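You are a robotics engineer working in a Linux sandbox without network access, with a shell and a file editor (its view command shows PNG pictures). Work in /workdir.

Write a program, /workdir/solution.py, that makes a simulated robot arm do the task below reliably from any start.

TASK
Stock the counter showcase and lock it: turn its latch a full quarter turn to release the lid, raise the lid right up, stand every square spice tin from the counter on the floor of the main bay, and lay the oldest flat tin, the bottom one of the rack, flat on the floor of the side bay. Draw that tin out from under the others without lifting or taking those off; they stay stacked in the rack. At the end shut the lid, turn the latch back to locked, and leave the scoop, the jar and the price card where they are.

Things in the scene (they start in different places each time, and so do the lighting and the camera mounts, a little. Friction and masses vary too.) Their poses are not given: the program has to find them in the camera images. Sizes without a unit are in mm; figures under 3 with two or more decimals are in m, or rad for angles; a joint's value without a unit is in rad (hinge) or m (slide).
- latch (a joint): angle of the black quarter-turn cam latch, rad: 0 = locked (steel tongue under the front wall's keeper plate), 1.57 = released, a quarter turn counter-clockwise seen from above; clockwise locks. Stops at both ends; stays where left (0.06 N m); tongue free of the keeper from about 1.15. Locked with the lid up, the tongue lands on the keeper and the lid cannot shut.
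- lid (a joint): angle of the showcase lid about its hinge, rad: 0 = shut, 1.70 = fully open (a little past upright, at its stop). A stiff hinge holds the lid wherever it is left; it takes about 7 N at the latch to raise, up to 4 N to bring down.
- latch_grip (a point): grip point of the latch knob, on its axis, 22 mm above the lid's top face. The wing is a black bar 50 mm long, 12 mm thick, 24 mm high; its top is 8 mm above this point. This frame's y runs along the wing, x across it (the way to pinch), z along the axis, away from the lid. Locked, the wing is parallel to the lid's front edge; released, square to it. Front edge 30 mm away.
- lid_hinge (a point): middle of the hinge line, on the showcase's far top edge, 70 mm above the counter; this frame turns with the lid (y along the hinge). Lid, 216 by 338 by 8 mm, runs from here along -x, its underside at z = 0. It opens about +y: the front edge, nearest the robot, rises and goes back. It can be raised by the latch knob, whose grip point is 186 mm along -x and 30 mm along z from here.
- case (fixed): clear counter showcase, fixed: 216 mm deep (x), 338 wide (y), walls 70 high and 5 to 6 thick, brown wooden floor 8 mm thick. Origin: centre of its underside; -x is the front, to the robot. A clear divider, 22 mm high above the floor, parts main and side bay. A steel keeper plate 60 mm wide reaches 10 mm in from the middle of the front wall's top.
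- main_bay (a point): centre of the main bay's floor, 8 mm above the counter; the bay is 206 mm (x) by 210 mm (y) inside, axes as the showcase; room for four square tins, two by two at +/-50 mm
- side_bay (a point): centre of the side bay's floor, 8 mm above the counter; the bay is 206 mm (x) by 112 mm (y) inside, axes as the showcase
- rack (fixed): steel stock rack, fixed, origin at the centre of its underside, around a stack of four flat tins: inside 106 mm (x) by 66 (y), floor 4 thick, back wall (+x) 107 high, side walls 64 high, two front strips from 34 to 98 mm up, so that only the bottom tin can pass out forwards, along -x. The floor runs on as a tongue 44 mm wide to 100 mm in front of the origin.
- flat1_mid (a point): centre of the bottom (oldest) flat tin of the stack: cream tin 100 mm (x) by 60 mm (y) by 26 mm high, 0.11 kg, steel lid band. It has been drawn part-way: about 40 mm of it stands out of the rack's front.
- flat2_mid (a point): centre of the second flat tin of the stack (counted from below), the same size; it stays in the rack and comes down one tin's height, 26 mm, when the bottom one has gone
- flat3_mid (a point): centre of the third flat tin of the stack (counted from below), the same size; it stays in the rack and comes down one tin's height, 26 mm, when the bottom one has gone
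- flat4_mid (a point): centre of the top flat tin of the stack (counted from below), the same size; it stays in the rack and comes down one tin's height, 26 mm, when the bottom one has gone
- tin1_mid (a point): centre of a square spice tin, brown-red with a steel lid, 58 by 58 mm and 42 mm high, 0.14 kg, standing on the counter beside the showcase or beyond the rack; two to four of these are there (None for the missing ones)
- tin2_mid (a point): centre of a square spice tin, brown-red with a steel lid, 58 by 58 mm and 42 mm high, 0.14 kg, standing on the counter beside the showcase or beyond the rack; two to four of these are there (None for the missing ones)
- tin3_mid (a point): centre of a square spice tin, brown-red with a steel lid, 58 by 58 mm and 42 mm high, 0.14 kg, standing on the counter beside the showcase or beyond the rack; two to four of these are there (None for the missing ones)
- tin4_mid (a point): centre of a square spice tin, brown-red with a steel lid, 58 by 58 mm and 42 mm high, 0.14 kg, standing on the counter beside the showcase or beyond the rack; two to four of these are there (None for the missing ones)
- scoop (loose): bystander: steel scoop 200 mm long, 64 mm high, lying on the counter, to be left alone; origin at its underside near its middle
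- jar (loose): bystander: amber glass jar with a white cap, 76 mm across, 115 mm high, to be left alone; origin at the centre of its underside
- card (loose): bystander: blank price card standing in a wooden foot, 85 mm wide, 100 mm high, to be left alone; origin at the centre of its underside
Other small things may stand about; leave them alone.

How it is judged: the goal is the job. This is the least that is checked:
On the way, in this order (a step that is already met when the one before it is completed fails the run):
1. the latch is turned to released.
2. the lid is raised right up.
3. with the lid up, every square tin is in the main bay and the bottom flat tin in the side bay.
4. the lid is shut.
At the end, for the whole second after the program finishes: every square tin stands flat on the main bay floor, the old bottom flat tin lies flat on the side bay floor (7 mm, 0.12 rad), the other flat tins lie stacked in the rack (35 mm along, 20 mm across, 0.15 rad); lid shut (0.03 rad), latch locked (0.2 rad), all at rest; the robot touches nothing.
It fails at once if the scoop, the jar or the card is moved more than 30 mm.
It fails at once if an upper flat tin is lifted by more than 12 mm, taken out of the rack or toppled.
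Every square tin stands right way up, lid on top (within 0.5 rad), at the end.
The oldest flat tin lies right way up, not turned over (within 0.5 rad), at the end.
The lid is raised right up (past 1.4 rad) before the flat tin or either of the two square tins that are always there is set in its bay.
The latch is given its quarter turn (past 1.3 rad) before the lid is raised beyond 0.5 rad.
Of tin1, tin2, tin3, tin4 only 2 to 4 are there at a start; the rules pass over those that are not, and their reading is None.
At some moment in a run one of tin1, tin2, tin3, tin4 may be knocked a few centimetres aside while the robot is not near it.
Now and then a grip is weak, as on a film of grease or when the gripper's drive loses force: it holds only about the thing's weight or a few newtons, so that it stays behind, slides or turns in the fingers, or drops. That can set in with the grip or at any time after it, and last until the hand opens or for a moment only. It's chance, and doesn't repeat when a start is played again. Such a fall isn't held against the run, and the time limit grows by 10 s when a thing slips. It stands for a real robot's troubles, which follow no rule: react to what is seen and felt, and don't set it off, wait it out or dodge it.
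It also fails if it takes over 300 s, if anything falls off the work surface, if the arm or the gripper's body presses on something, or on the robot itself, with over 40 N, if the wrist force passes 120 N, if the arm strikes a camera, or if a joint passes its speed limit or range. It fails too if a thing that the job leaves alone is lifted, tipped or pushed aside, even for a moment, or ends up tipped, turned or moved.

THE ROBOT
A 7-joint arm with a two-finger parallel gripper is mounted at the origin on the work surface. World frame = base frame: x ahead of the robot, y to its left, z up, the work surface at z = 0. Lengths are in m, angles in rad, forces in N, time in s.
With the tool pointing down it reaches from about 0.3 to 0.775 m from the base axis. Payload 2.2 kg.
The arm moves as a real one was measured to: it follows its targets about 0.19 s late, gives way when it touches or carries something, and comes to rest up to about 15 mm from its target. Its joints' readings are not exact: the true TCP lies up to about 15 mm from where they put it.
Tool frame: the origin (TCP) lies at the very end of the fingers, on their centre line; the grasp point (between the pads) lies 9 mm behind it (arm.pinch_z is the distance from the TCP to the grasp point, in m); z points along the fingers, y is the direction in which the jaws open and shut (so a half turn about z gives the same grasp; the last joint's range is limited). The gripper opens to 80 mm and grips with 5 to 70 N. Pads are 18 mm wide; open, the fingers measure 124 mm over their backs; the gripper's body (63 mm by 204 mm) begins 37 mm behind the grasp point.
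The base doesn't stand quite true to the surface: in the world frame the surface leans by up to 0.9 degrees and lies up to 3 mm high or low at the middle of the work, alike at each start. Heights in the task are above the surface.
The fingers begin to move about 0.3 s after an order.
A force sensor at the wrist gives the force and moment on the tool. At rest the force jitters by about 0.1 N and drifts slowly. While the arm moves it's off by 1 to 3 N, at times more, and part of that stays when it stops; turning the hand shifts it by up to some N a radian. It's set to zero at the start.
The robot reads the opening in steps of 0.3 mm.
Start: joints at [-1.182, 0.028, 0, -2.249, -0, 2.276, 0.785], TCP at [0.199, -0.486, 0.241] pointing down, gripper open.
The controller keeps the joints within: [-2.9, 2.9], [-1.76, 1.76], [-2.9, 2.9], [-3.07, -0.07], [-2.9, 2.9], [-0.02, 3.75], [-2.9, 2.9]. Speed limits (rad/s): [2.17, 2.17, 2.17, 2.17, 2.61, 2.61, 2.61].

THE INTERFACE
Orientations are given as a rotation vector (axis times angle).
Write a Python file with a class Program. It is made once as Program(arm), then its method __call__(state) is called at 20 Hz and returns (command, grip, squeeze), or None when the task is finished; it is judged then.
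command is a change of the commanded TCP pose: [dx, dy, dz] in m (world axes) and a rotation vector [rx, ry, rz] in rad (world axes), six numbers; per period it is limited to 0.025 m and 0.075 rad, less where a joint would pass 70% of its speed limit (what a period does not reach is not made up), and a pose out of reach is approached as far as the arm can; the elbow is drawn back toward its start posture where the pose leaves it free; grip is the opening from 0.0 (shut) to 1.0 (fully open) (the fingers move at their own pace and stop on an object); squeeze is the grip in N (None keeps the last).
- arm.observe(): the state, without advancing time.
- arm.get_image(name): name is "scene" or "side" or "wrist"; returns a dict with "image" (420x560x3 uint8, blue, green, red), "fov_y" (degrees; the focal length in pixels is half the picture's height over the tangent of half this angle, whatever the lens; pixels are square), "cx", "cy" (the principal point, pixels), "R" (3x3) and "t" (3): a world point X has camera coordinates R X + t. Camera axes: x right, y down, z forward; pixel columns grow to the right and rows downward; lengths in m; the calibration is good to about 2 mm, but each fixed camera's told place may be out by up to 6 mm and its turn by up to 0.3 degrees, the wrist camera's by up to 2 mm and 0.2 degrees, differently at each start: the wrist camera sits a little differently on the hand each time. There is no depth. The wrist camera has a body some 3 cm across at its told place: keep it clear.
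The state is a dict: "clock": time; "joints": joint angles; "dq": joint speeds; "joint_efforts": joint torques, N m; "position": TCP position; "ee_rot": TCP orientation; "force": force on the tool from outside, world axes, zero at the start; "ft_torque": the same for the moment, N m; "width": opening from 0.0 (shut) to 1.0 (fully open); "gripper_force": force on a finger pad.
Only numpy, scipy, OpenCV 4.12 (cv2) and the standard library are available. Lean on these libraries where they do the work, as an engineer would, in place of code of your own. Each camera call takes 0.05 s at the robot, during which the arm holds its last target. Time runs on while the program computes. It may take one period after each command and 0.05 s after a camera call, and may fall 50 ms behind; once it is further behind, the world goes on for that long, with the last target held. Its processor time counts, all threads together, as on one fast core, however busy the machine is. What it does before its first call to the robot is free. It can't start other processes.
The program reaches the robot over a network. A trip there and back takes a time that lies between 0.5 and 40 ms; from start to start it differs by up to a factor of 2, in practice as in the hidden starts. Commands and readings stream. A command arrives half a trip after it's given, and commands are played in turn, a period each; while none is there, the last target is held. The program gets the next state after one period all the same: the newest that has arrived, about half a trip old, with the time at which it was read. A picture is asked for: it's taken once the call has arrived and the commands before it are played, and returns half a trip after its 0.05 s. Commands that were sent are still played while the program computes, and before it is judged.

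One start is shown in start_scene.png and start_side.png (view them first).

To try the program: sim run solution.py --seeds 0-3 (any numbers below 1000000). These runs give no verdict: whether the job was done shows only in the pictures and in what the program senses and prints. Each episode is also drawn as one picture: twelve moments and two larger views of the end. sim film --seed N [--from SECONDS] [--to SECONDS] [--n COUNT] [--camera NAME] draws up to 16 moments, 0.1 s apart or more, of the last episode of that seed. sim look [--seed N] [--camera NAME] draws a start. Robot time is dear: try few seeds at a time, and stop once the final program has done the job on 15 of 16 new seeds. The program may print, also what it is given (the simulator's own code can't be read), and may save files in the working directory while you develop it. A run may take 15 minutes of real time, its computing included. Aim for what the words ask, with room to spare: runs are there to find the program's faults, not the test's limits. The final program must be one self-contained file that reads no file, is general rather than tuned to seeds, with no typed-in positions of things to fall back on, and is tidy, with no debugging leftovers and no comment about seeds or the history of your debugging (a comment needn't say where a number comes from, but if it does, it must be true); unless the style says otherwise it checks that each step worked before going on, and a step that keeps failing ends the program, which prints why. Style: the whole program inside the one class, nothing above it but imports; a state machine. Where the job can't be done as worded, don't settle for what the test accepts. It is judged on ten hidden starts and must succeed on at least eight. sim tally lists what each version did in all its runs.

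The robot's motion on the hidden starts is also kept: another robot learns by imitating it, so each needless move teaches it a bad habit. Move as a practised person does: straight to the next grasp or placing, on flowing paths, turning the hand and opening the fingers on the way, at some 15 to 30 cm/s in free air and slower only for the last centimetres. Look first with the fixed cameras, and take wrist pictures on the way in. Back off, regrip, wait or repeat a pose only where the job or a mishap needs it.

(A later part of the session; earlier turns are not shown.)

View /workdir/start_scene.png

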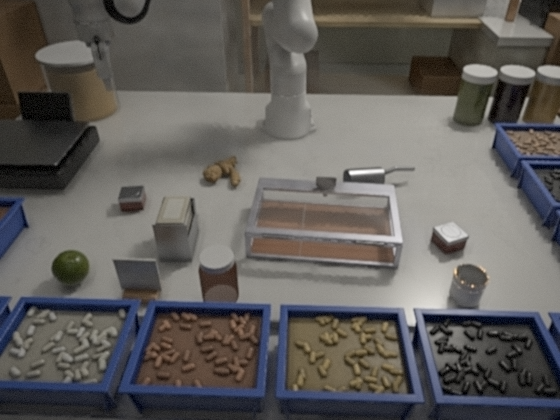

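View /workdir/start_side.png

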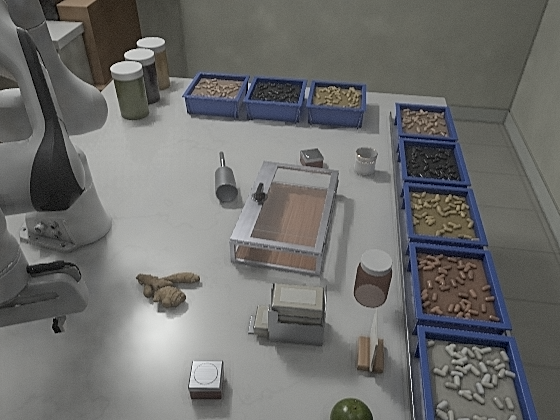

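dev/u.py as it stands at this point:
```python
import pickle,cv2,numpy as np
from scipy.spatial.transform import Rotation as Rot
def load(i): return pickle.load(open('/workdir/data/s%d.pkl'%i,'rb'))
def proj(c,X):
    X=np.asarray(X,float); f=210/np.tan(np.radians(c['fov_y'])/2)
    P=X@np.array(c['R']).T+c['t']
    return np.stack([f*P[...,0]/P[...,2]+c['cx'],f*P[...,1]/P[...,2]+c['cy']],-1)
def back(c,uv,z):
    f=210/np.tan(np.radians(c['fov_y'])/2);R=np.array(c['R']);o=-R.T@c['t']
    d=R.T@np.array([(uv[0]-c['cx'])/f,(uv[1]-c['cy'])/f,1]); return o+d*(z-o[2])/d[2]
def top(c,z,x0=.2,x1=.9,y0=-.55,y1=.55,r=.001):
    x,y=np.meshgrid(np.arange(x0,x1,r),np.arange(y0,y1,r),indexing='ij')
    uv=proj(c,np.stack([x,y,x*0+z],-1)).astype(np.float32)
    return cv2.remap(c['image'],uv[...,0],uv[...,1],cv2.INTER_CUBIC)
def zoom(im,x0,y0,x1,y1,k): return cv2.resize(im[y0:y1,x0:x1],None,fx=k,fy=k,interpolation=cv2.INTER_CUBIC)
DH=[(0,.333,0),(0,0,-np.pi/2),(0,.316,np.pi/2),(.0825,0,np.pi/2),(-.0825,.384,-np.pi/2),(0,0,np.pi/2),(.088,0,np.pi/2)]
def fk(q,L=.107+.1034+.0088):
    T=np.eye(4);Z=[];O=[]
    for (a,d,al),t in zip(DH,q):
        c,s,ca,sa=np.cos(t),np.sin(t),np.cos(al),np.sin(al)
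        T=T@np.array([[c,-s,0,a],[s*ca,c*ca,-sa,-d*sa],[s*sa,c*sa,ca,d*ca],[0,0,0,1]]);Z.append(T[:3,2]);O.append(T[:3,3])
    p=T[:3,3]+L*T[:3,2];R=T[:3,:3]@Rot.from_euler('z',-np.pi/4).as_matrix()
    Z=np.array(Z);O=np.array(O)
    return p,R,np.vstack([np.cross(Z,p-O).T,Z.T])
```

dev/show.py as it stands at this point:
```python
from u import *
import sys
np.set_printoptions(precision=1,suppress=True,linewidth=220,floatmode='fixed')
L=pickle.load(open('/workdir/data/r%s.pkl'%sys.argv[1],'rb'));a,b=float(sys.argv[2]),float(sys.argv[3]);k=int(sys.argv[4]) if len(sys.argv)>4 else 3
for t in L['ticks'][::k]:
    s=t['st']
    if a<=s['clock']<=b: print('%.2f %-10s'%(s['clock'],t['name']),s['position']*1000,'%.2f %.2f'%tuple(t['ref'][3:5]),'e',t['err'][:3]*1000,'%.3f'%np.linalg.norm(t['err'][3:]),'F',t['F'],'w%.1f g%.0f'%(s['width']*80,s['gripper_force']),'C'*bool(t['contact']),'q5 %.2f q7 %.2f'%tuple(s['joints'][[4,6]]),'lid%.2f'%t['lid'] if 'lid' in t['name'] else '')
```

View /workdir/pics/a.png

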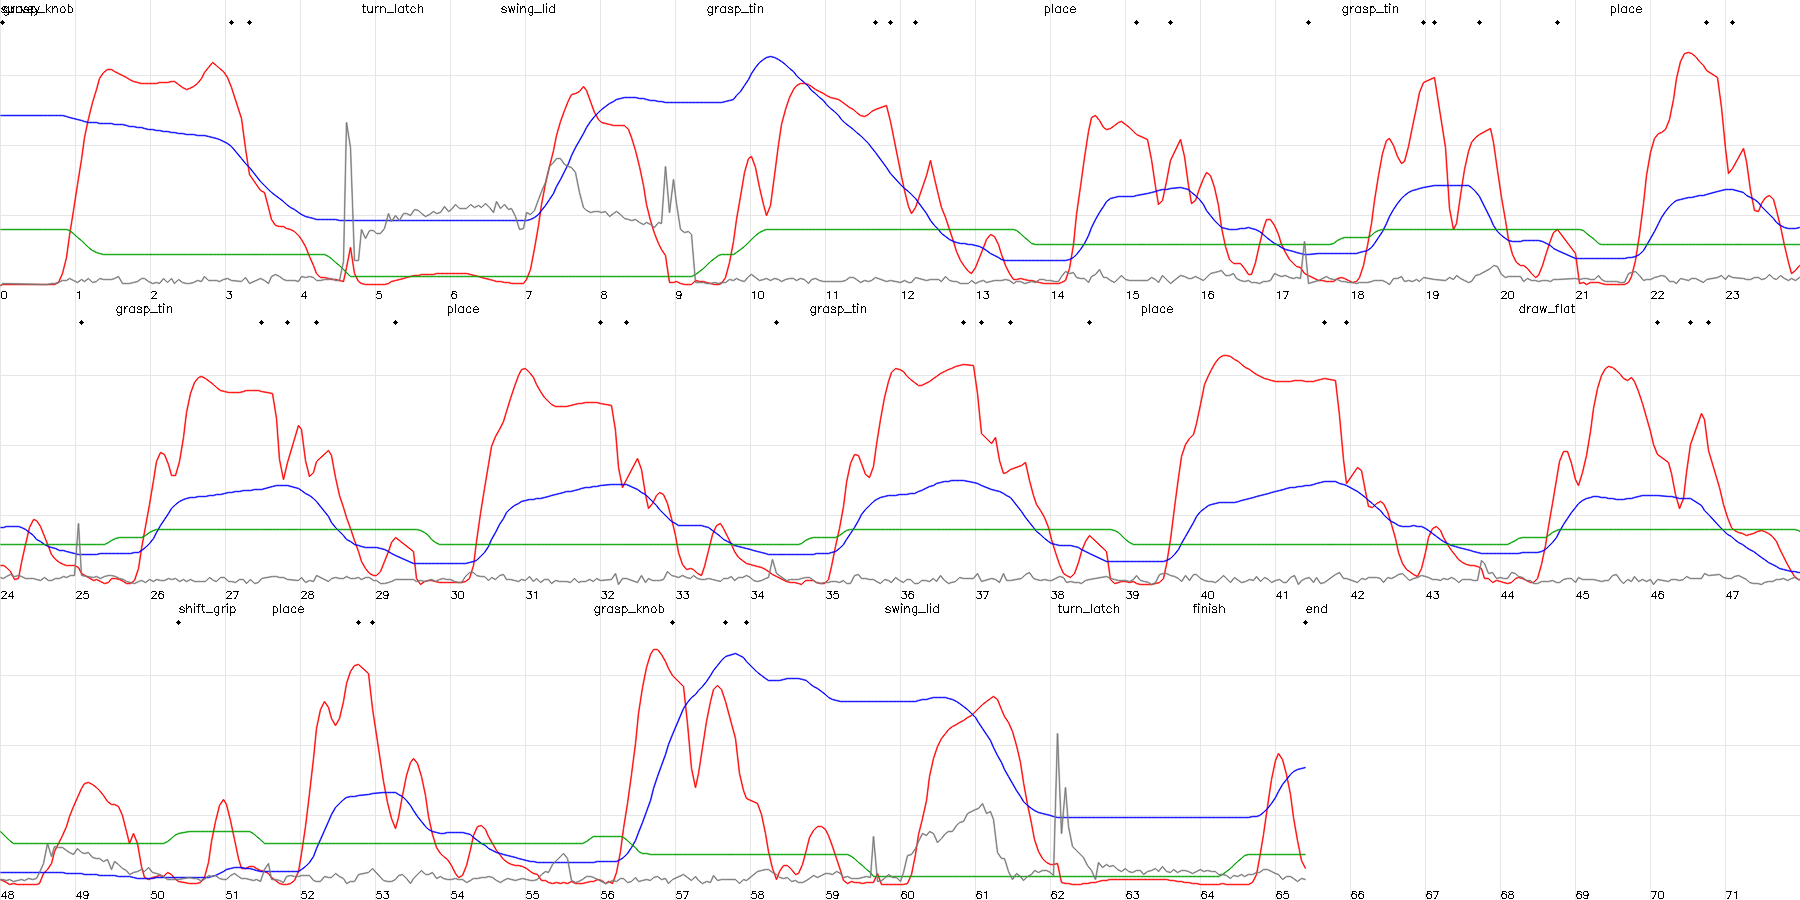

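```bash
cd /workdir/dev; cat > m6.py <<'E'
from u import *
import sys
np.set_printoptions(precision=0,suppress=True,linewidth=220,floatmode='fixed')
for s in sys.argv[1:]:
    L=pickle.load(open('/workdir/data/r%s.pkl'%s,'rb'));T=L['ticks']
    for i in range(1,len(T)):
        a,b=T[i-1],T[i]
        if (a['op']>0 and b['op']==0) or (a['op']==0 and b['op']>0 and b['name']=='place'):
            g=b['ref'];c,sn=np.cos(g[3]),np.sin(g[3]);R=np.array([[c,sn],[-sn,c]]);o=''
            for h in(.06,.045,.03,.02,.01):
                j=i+8
                while j>0 and T[j]['st']['position'][2]<g[2]+h: j-=1
                o+='  %3.0f %3.0f @%.1f'%(*(R@(T[j]['st']['position']-g[:3])[:2]*1000),T[j]['st']['clock']-b['st']['clock'])
            print(s,'%5.1f %-10s'%(b['st']['clock'],b['name']),o,' end',R@(T[i+7]['st']['position']-g[:3])[:2]*1000,'Fmax %.0f'%max(np.linalg.norm(k['F']) for k in T[i-10:i+16]))
E
python3 m6.py 2 3 4 5; python3 show.py 2 15.4 17.5 2;python3 show.py 2 3.2 6 2
```

```text
2   4.0 grasp_knob     2  -7 @-0.6   -4  -4 @-0.5   -6  -2 @-0.3   -5  -0 @-0.1   -5   0 @0.0  end [-2.  1.] Fmax 23
2  13.2 grasp_tin      5   8 @-0.8    6   8 @-0.7    4   4 @-0.5    1  -2 @-0.1    0  -1 @0.0  end [-1. -1.] Fmax 1
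2  17.4 place         10  -1 @-1.3    9  -0 @-1.2   -3  -1 @-0.6   -2  -2 @-0.5   -1  -1 @-0.4  end [-3. -0.] Fmax 6
2  20.7 grasp_tin      9  -2 @-1.0   13  -8 @-0.8   11  -6 @-0.7   -1  -3 @-0.1   -0  -3 @0.1  end [-1. -1.] Fmax 1
2  25.0 place          3   4 @-1.5    3   6 @-1.4    1   1 @-0.6    2   1 @-0.5    3   1 @-0.4  end [-3. -0.] Fmax 9
2  29.2 grasp_tin      3   3 @-0.9   -4   6 @-0.7   -4   4 @-0.6   -2  -2 @-0.1   -2  -1 @0.0  end [ 0. -1.] Fmax 1
2  34.3 place         -4  -2 @-1.5   -3   3 @-1.3    4   2 @-0.8    2   2 @-0.6    0   1 @-0.4  end [2. 1.] Fmax 4
2  38.5 grasp_tin     -6   2 @-0.8   -8   0 @-0.7   -6  -0 @-0.6   -0  -3 @-0.1   -1  -2 @0.0  end [ 0. -1.] Fmax 1
2  43.8 place         -4  -0 @-1.4   -4   4 @-1.2    3   3 @-0.7    2   3 @-0.6    0   2 @-0.4  end [2. 0.] Fmax 4
2  47.6 draw_flat     -3   1 @-0.6    0  -0 @-0.5    0  -4 @-0.2   -0  -5 @-0.1   -0  -2 @0.0  end [ 1. -1.] Fmax 1
2  51.0 shift_grip    86   3 @-4.0   89   2 @-3.8   89  -2 @-3.6   88  -3 @-3.5   89  -1 @-3.3  end [-5.  1.] Fmax 3
2  55.4 place         -7   7 @-1.9   -5  10 @-1.7    4   3 @-1.0    2   3 @-0.9    0   0 @-0.7  end [ 1. -0.] Fmax 5
2  59.0 grasp_knob   -13  -2 @-1.0   -9  -0 @-1.0    2   3 @-0.2    2   2 @-0.1    2   2 @0.0  end [2. 1.] Fmax 7
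3   3.9 grasp_knob     8  -7 @-0.6    4  -6 @-0.6   -1  -2 @-0.4   -3  -0 @-0.2   -3   1 @0.0  end [-0.  1.] Fmax 25
3  13.0 grasp_tin     -8  -1 @-0.8   -7   1 @-0.7   -4   2 @-0.5    1   1 @-0.1   -0   1 @0.1  end [ 1. -1.] Fmax 1
3  17.2 place         -5  -1 @-1.6   -5  -4 @-1.4   -5  -4 @-1.2   -3  -2 @-0.9   -1  -1 @-0.7  end [2. 1.] Fmax 4
3  21.4 grasp_tin     -6  -0 @-0.8   -5  -2 @-0.6   -4  -2 @-0.4    0  -1 @-0.1   -0  -1 @0.1  end [1. 1.] Fmax 1
3  26.4 place         -6  -0 @-1.6   -4   3 @-1.4    3   2 @-0.9    0   2 @-0.8   -1  -0 @-0.5  end [2. 0.] Fmax 4
3  30.0 draw_flat     -5   6 @-0.7   -1   3 @-0.5   -1  -3 @-0.2   -1  -3 @-0.1   -0  -0 @0.1  end [ 1. -0.] Fmax 2
3  33.4 shift_grip    90   7 @-4.0   94   4 @-3.8   94  -2 @-3.6   94  -0 @-3.4   95   3 @-3.2  end [-6.  2.] Fmax 1
3  37.5 place         -8   3 @-1.5   -5   6 @-1.4    3   2 @-0.8    1   2 @-0.7   -1   0 @-0.4  end [ 2. -1.] Fmax 6
3  40.6 grasp_knob   -11  -4 @-0.7   -6  -2 @-0.6   -2   1 @-0.4    1   2 @-0.1    2   2 @0.0  end [1. 2.] Fmax 3
4   4.1 grasp_knob     8 -21 @-0.8   -1 -13 @-0.6   -3  -7 @-0.4   -3  -0 @-0.2   -3   1 @0.0  end [-1.  1.] Fmax 27
4  13.5 grasp_tin     15  12 @-0.8   14   9 @-0.7    9   5 @-0.6    0  -2 @-0.1    1  -1 @0.0  end [-1. -0.] Fmax 2
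4  17.2 place          6   1 @-1.1    6   2 @-1.0    6   2 @-0.9    6   2 @-0.7    1   0 @-0.3  end [-3.  1.] Fmax 9
4  21.8 grasp_tin     -3   6 @-0.8   -5   6 @-0.6   -4   3 @-0.5   -1  -2 @-0.1   -1  -1 @0.1  end [ 1. -1.] Fmax 2
4  27.0 place         -4   1 @-1.8    3   2 @-1.2    4   2 @-1.0    1   2 @-0.9    1   1 @-0.6  end [1. 1.] Fmax 5
4  31.3 grasp_tin     -6   2 @-0.8   -7  -1 @-0.6   -6  -1 @-0.6    0  -2 @-0.1    0  -2 @0.1  end [ 1. -0.] Fmax 1
4  36.6 place         -8  -5 @-1.4   -4  -1 @-1.1    0   1 @-0.8   -1   1 @-0.6   -1  -0 @-0.4  end [3. 0.] Fmax 7
4  40.5 draw_flat     -2   4 @-0.5   -1   1 @-0.3   -1  -1 @-0.2   -2  -3 @-0.1   -1  -4 @0.0  end [ 2. -0.] Fmax 2
4  43.9 shift_grip    96   5 @-3.9   97   2 @-3.7   97  -2 @-3.6   97  -3 @-3.5   97  -2 @-3.4  end [-5.  2.] Fmax 5
4  48.5 place        -10   5 @-1.9   -5   5 @-1.8    1   3 @-1.2   -1   2 @-1.1   -1   1 @-0.8  end [ 3. -1.] Fmax 4
4  54.7 grasp_knob     2   5 @-0.7    5   2 @-0.6    7  -2 @-0.4    9  -2 @-0.2    8  -3 @-0.1  end [ 3. -1.] Fmax 7
4  58.4 grasp_knob    -8   1 @-1.0   -8   1 @-0.9   -2   2 @-0.2   -1   2 @-0.1   -0   1 @0.1  end [0. 1.] Fmax 3
5   4.1 grasp_knob     2 -13 @-0.7   -5  -6 @-0.5   -6  -3 @-0.3   -5  -1 @-0.2   -4   0 @-0.0  end [-2.  2.] Fmax 21
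5  13.2 grasp_tin     -3  10 @-0.8   -0  11 @-0.7    1   8 @-0.5    2  -1 @-0.1    1   0 @0.1  end [-1. -1.] Fmax 1
5  18.2 place          8  -3 @-1.6    4   0 @-1.4   -1   1 @-1.0    0   1 @-0.8    0   2 @-0.6  end [-3. -0.] Fmax 3
5  21.4 grasp_tin      9  -3 @-0.9    9  -9 @-0.8    8  -7 @-0.6   -2  -2 @-0.1   -1  -1 @0.1  end [-1.  1.] Fmax 2
5  26.1 place          3   5 @-1.9    1   2 @-1.1    1   2 @-1.0    3   2 @-0.8    1   0 @-0.6  end [-2. -1.] Fmax 5
5  30.0 grasp_tin     -1   7 @-0.5   -4   9 @-0.4   -4   6 @-0.2   -3   4 @-0.2   -2   1 @0.0  end [-2. -1.] Fmax 4
5  35.6 place         -6  -2 @-1.8   -4   2 @-1.6    1   1 @-1.1   -1   1 @-1.0   -2   0 @-0.8  end [3. 1.] Fmax 4
5  40.0 grasp_tin     -5  -5 @-0.8   -5  -6 @-0.7   -4  -5 @-0.6    2  -2 @-0.1    2  -2 @0.0  end [ 2. -0.] Fmax 1
5  45.8 place         -9  -3 @-1.7   -3   2 @-1.4   -2   2 @-1.1   -3   1 @-1.0   -2   0 @-0.7  end [3. 0.] Fmax 5
5  49.9 draw_flat     -1   4 @-0.5   -0   0 @-0.4   -1  -5 @-0.2   -1  -5 @-0.1   -1  -3 @0.0  end [ 1. -1.] Fmax 1
5  53.2 shift_grip    91   4 @-3.9   92  -1 @-3.7   91  -4 @-3.6   91  -4 @-3.5   92  -3 @-3.4  end [-5.  1.] Fmax 4
5  58.4 grasp_flat    -1  -0 @-0.6   -5   0 @-0.5   -3  -0 @-0.2   -2  -1 @-0.1   -2  -1 @0.0  end [-0. -1.] Fmax 2
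5  62.7 place         -7   1 @-1.6   -4   5 @-1.5    4   2 @-0.9    2   2 @-0.8    0   1 @-0.5  end [ 1. -1.] Fmax 4
5  65.9 grasp_knob   -11  -3 @-0.7   -6  -1 @-0.7   -0   1 @-0.3    2   2 @-0.2    3   3 @0.0  end [1. 2.] Fmax 5
15.45 place      [543.8 259.2 135.0] 2.99 0.00 e [ 5.9 -8.0  6.8] 0.093 F [-0.1  0.3  0.1] w57.3 g50  q5 -0.10 q7 -1.32 
15.55 place      [549.8 247.4 137.1] 3.05 0.00 e [ 8.4 -8.5  6.2] 0.063 F [-0.1  0.8 -0.2] w57.3 g50  q5 -0.10 q7 -1.45 
15.74 place      [567.6 213.5 139.5] 3.07 0.00 e [7.2 0.4 1.7] 0.015 F [ 1.0 -0.5  0.8] w57.3 g50  q5 -0.10 q7 -1.71 
15.84 place      [574.0 199.0 136.0] 3.07 0.00 e [ 9.1  1.1 -2.8] 0.043 F [ 0.5 -0.7  0.4] w57.3 g50  q5 -0.10 q7 -1.79 
15.94 place      [575.7 190.6 128.1] 3.07 0.00 e [10.9  1.5 -7.0] 0.037 F [1.0 0.3 0.7] w57.3 g50  q5 -0.10 q7 -1.86 
16.04 place      [575.8 185.8 114.5] 3.07 0.00 e [11.2  3.2 -4.1] 0.024 F [ 0.0 -0.6 -0.2] w57.3 g50  q5 -0.10 q7 -1.90 
16.14 place      [576.3 183.9  98.7] 3.07 0.00 e [10.4  3.4 -0.5] 0.032 F [-0.8  0.2 -1.4] w57.3 g50  q5 -0.10 q7 -1.93 
16.24 place      [577.9 183.1  86.2] 3.07 0.00 e [8.5 3.0 0.4] 0.041 F [ 0.1 -0.1 -1.9] w57.3 g50  q5 -0.10 q7 -1.95 
16.34 place      [580.5 182.2  80.0] 3.07 0.00 e [5.7 3.2 1.6] 0.042 F [-0.0 -0.0 -1.4] w57.3 g50  q5 -0.10 q7 -1.95 
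16.44 place      [583.5 181.3  79.3] 3.07 0.00 e [2.6 3.8 1.2] 0.038 F [ 0.1  0.3 -1.5] w57.3 g50  q5 -0.10 q7 -1.95 
16.54 place      [586.2 181.1  80.8] 3.07 0.00 e [-0.0  3.8 -0.5] 0.033 F [-0.1 -0.3 -0.6] w57.3 g50  q5 -0.10 q7 -1.95 
16.64 place      [587.7 181.8  81.6] 3.07 0.00 e [-1.6  3.1 -1.4] 0.031 F [-0.2  0.1 -0.6] w57.3 g50  q5 -0.10 q7 -1.95 
16.74 place      [588.3 182.9  79.6] 3.07 0.00 e [-2.2  2.0 -1.2] 0.032 F [-0.2 -0.0  0.3] w57.3 g50  q5 -0.10 q7 -1.95 
16.84 place      [588.1 183.9  72.8] 3.07 0.00 e [-2.0  1.0 -1.2] 0.033 F [-0.2  0.2 -0.5] w57.3 g50  q5 -0.10 q7 -1.95 
16.94 place      [587.1 184.0  63.5] 3.07 0.00 e [-1.0  0.8 -1.7] 0.030 F [-0.1  0.2 -0.7] w57.3 g50  q5 -0.10 q7 -1.95 
17.04 place      [586.0 183.5  55.7] 3.07 0.00 e [ 0.1  1.3 -0.5] 0.026 F [-0.1  0.2 -1.3] w57.3 g50  q5 -0.10 q7 -1.94 
17.14 place      [585.5 182.9  50.6] 3.07 0.00 e [0.6 1.9 0.9] 0.022 F [-0.2  0.5 -1.2] w57.3 g50  q5 -0.10 q7 -1.94 
17.24 place      [585.4 182.6  47.2] 3.07 0.00 e [0.7 2.2 0.8] 0.019 F [-0.1  0.4 -0.9] w57.3 g50  q5 -0.10 q7 -1.94 
17.34 place      [585.4 182.6  44.6] 3.07 0.00 e [ 0.7  2.2 -0.1] 0.017 F [-0.2  0.6 -0.6] w57.3 g50  q5 -0.10 q7 -1.93 
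17.44 place      [586.1 183.1  44.1] 3.07 0.00 e [-0.7 -0.4  0.5] 0.014 F [-0.2  0.0  0.1] w57.3 g50 C q5 -0.10 q7 -1.93 
3.27 grasp_knob [445.1 105.5 174.0] -1.65 0.00 e [ 1.6  7.6 -4.3] 0.024 F [ 0.0  0.6 -1.0] w44.0 g0  q5 0.04 q7 2.64 
3.48 grasp_knob [449.8 114.0 147.9] -1.65 0.00 e [ 0.7  1.6 -5.2] 0.013 F [-0.5 -0.7  0.0] w44.0 g0  q5 -0.06 q7 2.73 
3.58 grasp_knob [450.5 116.6 136.0] -1.65 0.00 e [ 0.9 -2.1 -1.8] 0.018 F [-0.0 -0.3 -0.0] w44.0 g0  q5 -0.09 q7 2.75 
3.67 grasp_knob [452.0 117.2 127.3] -1.65 0.00 e [ 0.3 -3.9 -1.3] 0.019 F [-0.5 -1.3  0.3] w44.0 g0  q5 -0.12 q7 2.78 
3.77 grasp_knob [453.6 117.1 119.1] -1.64 0.00 e [-0.8 -4.3  2.2] 0.018 F [-0.6 -0.2  0.4] w44.0 g0  q5 -0.15 q7 2.80 
3.88 grasp_knob [454.4 116.7 111.2] -1.64 0.00 e [-1.3 -4.3  4.4] 0.016 F [-0.3 -0.4  0.4] w44.0 g0  q5 -0.17 q7 2.81 
3.98 grasp_knob [454.6 116.0 103.8] -1.64 0.00 e [-1.1 -4.1  4.1] 0.014 F [-0.1 -0.5 -0.0] w44.0 g0  q5 -0.19 q7 2.82 
4.08 grasp_knob [454.2 115.4  97.9] -1.64 0.00 e [-0.6 -3.6  3.1] 0.012 F [ 0.3 -0.9 -0.4] w44.0 g0  q5 -0.19 q7 2.82 
4.17 grasp_knob [454.1 114.6  94.5] -1.64 0.00 e [-0.4 -2.9  1.3] 0.011 F [-0.8 -0.8 -0.1] w44.0 g0  q5 -0.19 q7 2.82 
4.28 grasp_knob [454.5 113.7  93.6] -1.64 0.00 e [-0.8 -2.1  0.3] 0.010 F [-0.1 -0.6  0.1] w44.0 g0  q5 -0.19 q7 2.82 
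4.38 grasp_knob [455.4 113.2  93.3] -1.64 0.00 e [-1.6 -1.6  0.2] 0.009 F [-0.2 -0.6  0.3] w41.2 g0 C q5 -0.19 q7 2.82 
4.47 grasp_knob [455.9 112.8  92.9] -1.64 0.00 e [-2.2 -1.2  0.5] 0.008 F [-0.1 -0.4  0.4] w32.4 g0 C q5 -0.19 q7 2.82 
4.58 grasp_knob [456.3 112.4  92.6] -1.64 0.00 e [-2.5 -0.8  0.9] 0.009 F [-1.9  0.7  2.6] w22.6 g2 C q5 -0.19 q7 2.82 
4.67 grasp_knob [452.7 113.3  92.1] -1.64 0.00 e [ 1.1 -1.8  1.4] 0.014 F [-14.2  -1.7  13.4] w12.8 g7 C q5 -0.19 q7 2.82 
4.78 grasp_knob [451.9 113.3  92.3] -1.64 0.00 e [ 1.9 -1.7  1.2] 0.016 F [-2.7 -1.1  2.1] w12.1 g10 C q5 -0.19 q7 2.82 
4.88 turn_latch [452.0 113.3  92.2] -1.62 0.00 e [ 1.8 -1.7  1.3] 0.019 F [-4.5 -0.4  4.7] w11.8 g30 C q5 -0.19 q7 2.82 
4.97 turn_latch [452.0 113.3  92.2] -1.57 0.00 e [ 1.8 -1.8  1.3] 0.021 F [-5.7 -0.6  5.3] w11.8 g30 C q5 -0.19 q7 2.82 
5.08 turn_latch [452.0 113.4  92.3] -1.48 0.00 e [ 1.4 -1.8  1.2] 0.023 F [-5.3 -0.9  5.0] w11.8 g30 C q5 -0.19 q7 2.82 
5.17 turn_latch [451.9 113.4  92.3] -1.36 0.00 e [ 0.3 -1.7  1.2] 0.025 F [-7.6 -1.5  6.7] w11.8 g30 C q5 -0.19 q7 2.80 
5.28 turn_latch [451.4 113.4  92.3] -1.22 0.00 e [-0.2 -1.7  1.2] 0.026 F [-7.3 -1.4  6.6] w11.8 g30 C q5 -0.19 q7 2.76 
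5.38 turn_latch [450.6 113.4  92.3] -1.09 0.00 e [-0.0 -1.7  1.2] 0.025 F [-7.9 -0.0  6.4] w11.8 g30 C q5 -0.19 q7 2.69 
5.47 turn_latch [449.4 113.2  92.3] -0.95 0.00 e [ 0.2 -1.7  1.2] 0.028 F [-7.7 -0.3  6.4] w11.8 g30 C q5 -0.19 q7 2.59 
5.58 turn_latch [448.1 113.0  92.2] -0.81 0.00 e [ 0.4 -1.7  1.2] 0.039 F [-8.2 -0.2  6.7] w12.1 g30 C q5 -0.19 q7 2.48 
5.67 turn_latch [446.6 112.6  92.2] -0.68 0.00 e [ 0.7 -1.7  1.3] 0.051 F [-7.4 -1.8  6.1] w12.1 g30 C q5 -0.19 q7 2.36 
5.78 turn_latch [445.2 111.9  92.2] -0.54 0.00 e [ 1.0 -1.7  1.3] 0.059 F [-7.7 -2.0  6.7] w12.1 g30 C q5 -0.19 q7 2.23 
5.88 turn_latch [443.9 111.1  92.2] -0.40 0.00 e [ 1.4 -1.5  1.3] 0.064 F [-7.9 -2.3  6.4] w12.1 g30 C q5 -0.19 q7 2.10 
5.97 turn_latch [442.6 110.0  92.2] -0.27 0.00 e [ 1.7 -1.3  1.3] 0.067 F [-8.5 -1.4  6.0] w12.1 g30 C q5 -0.19 q7 1.97
```

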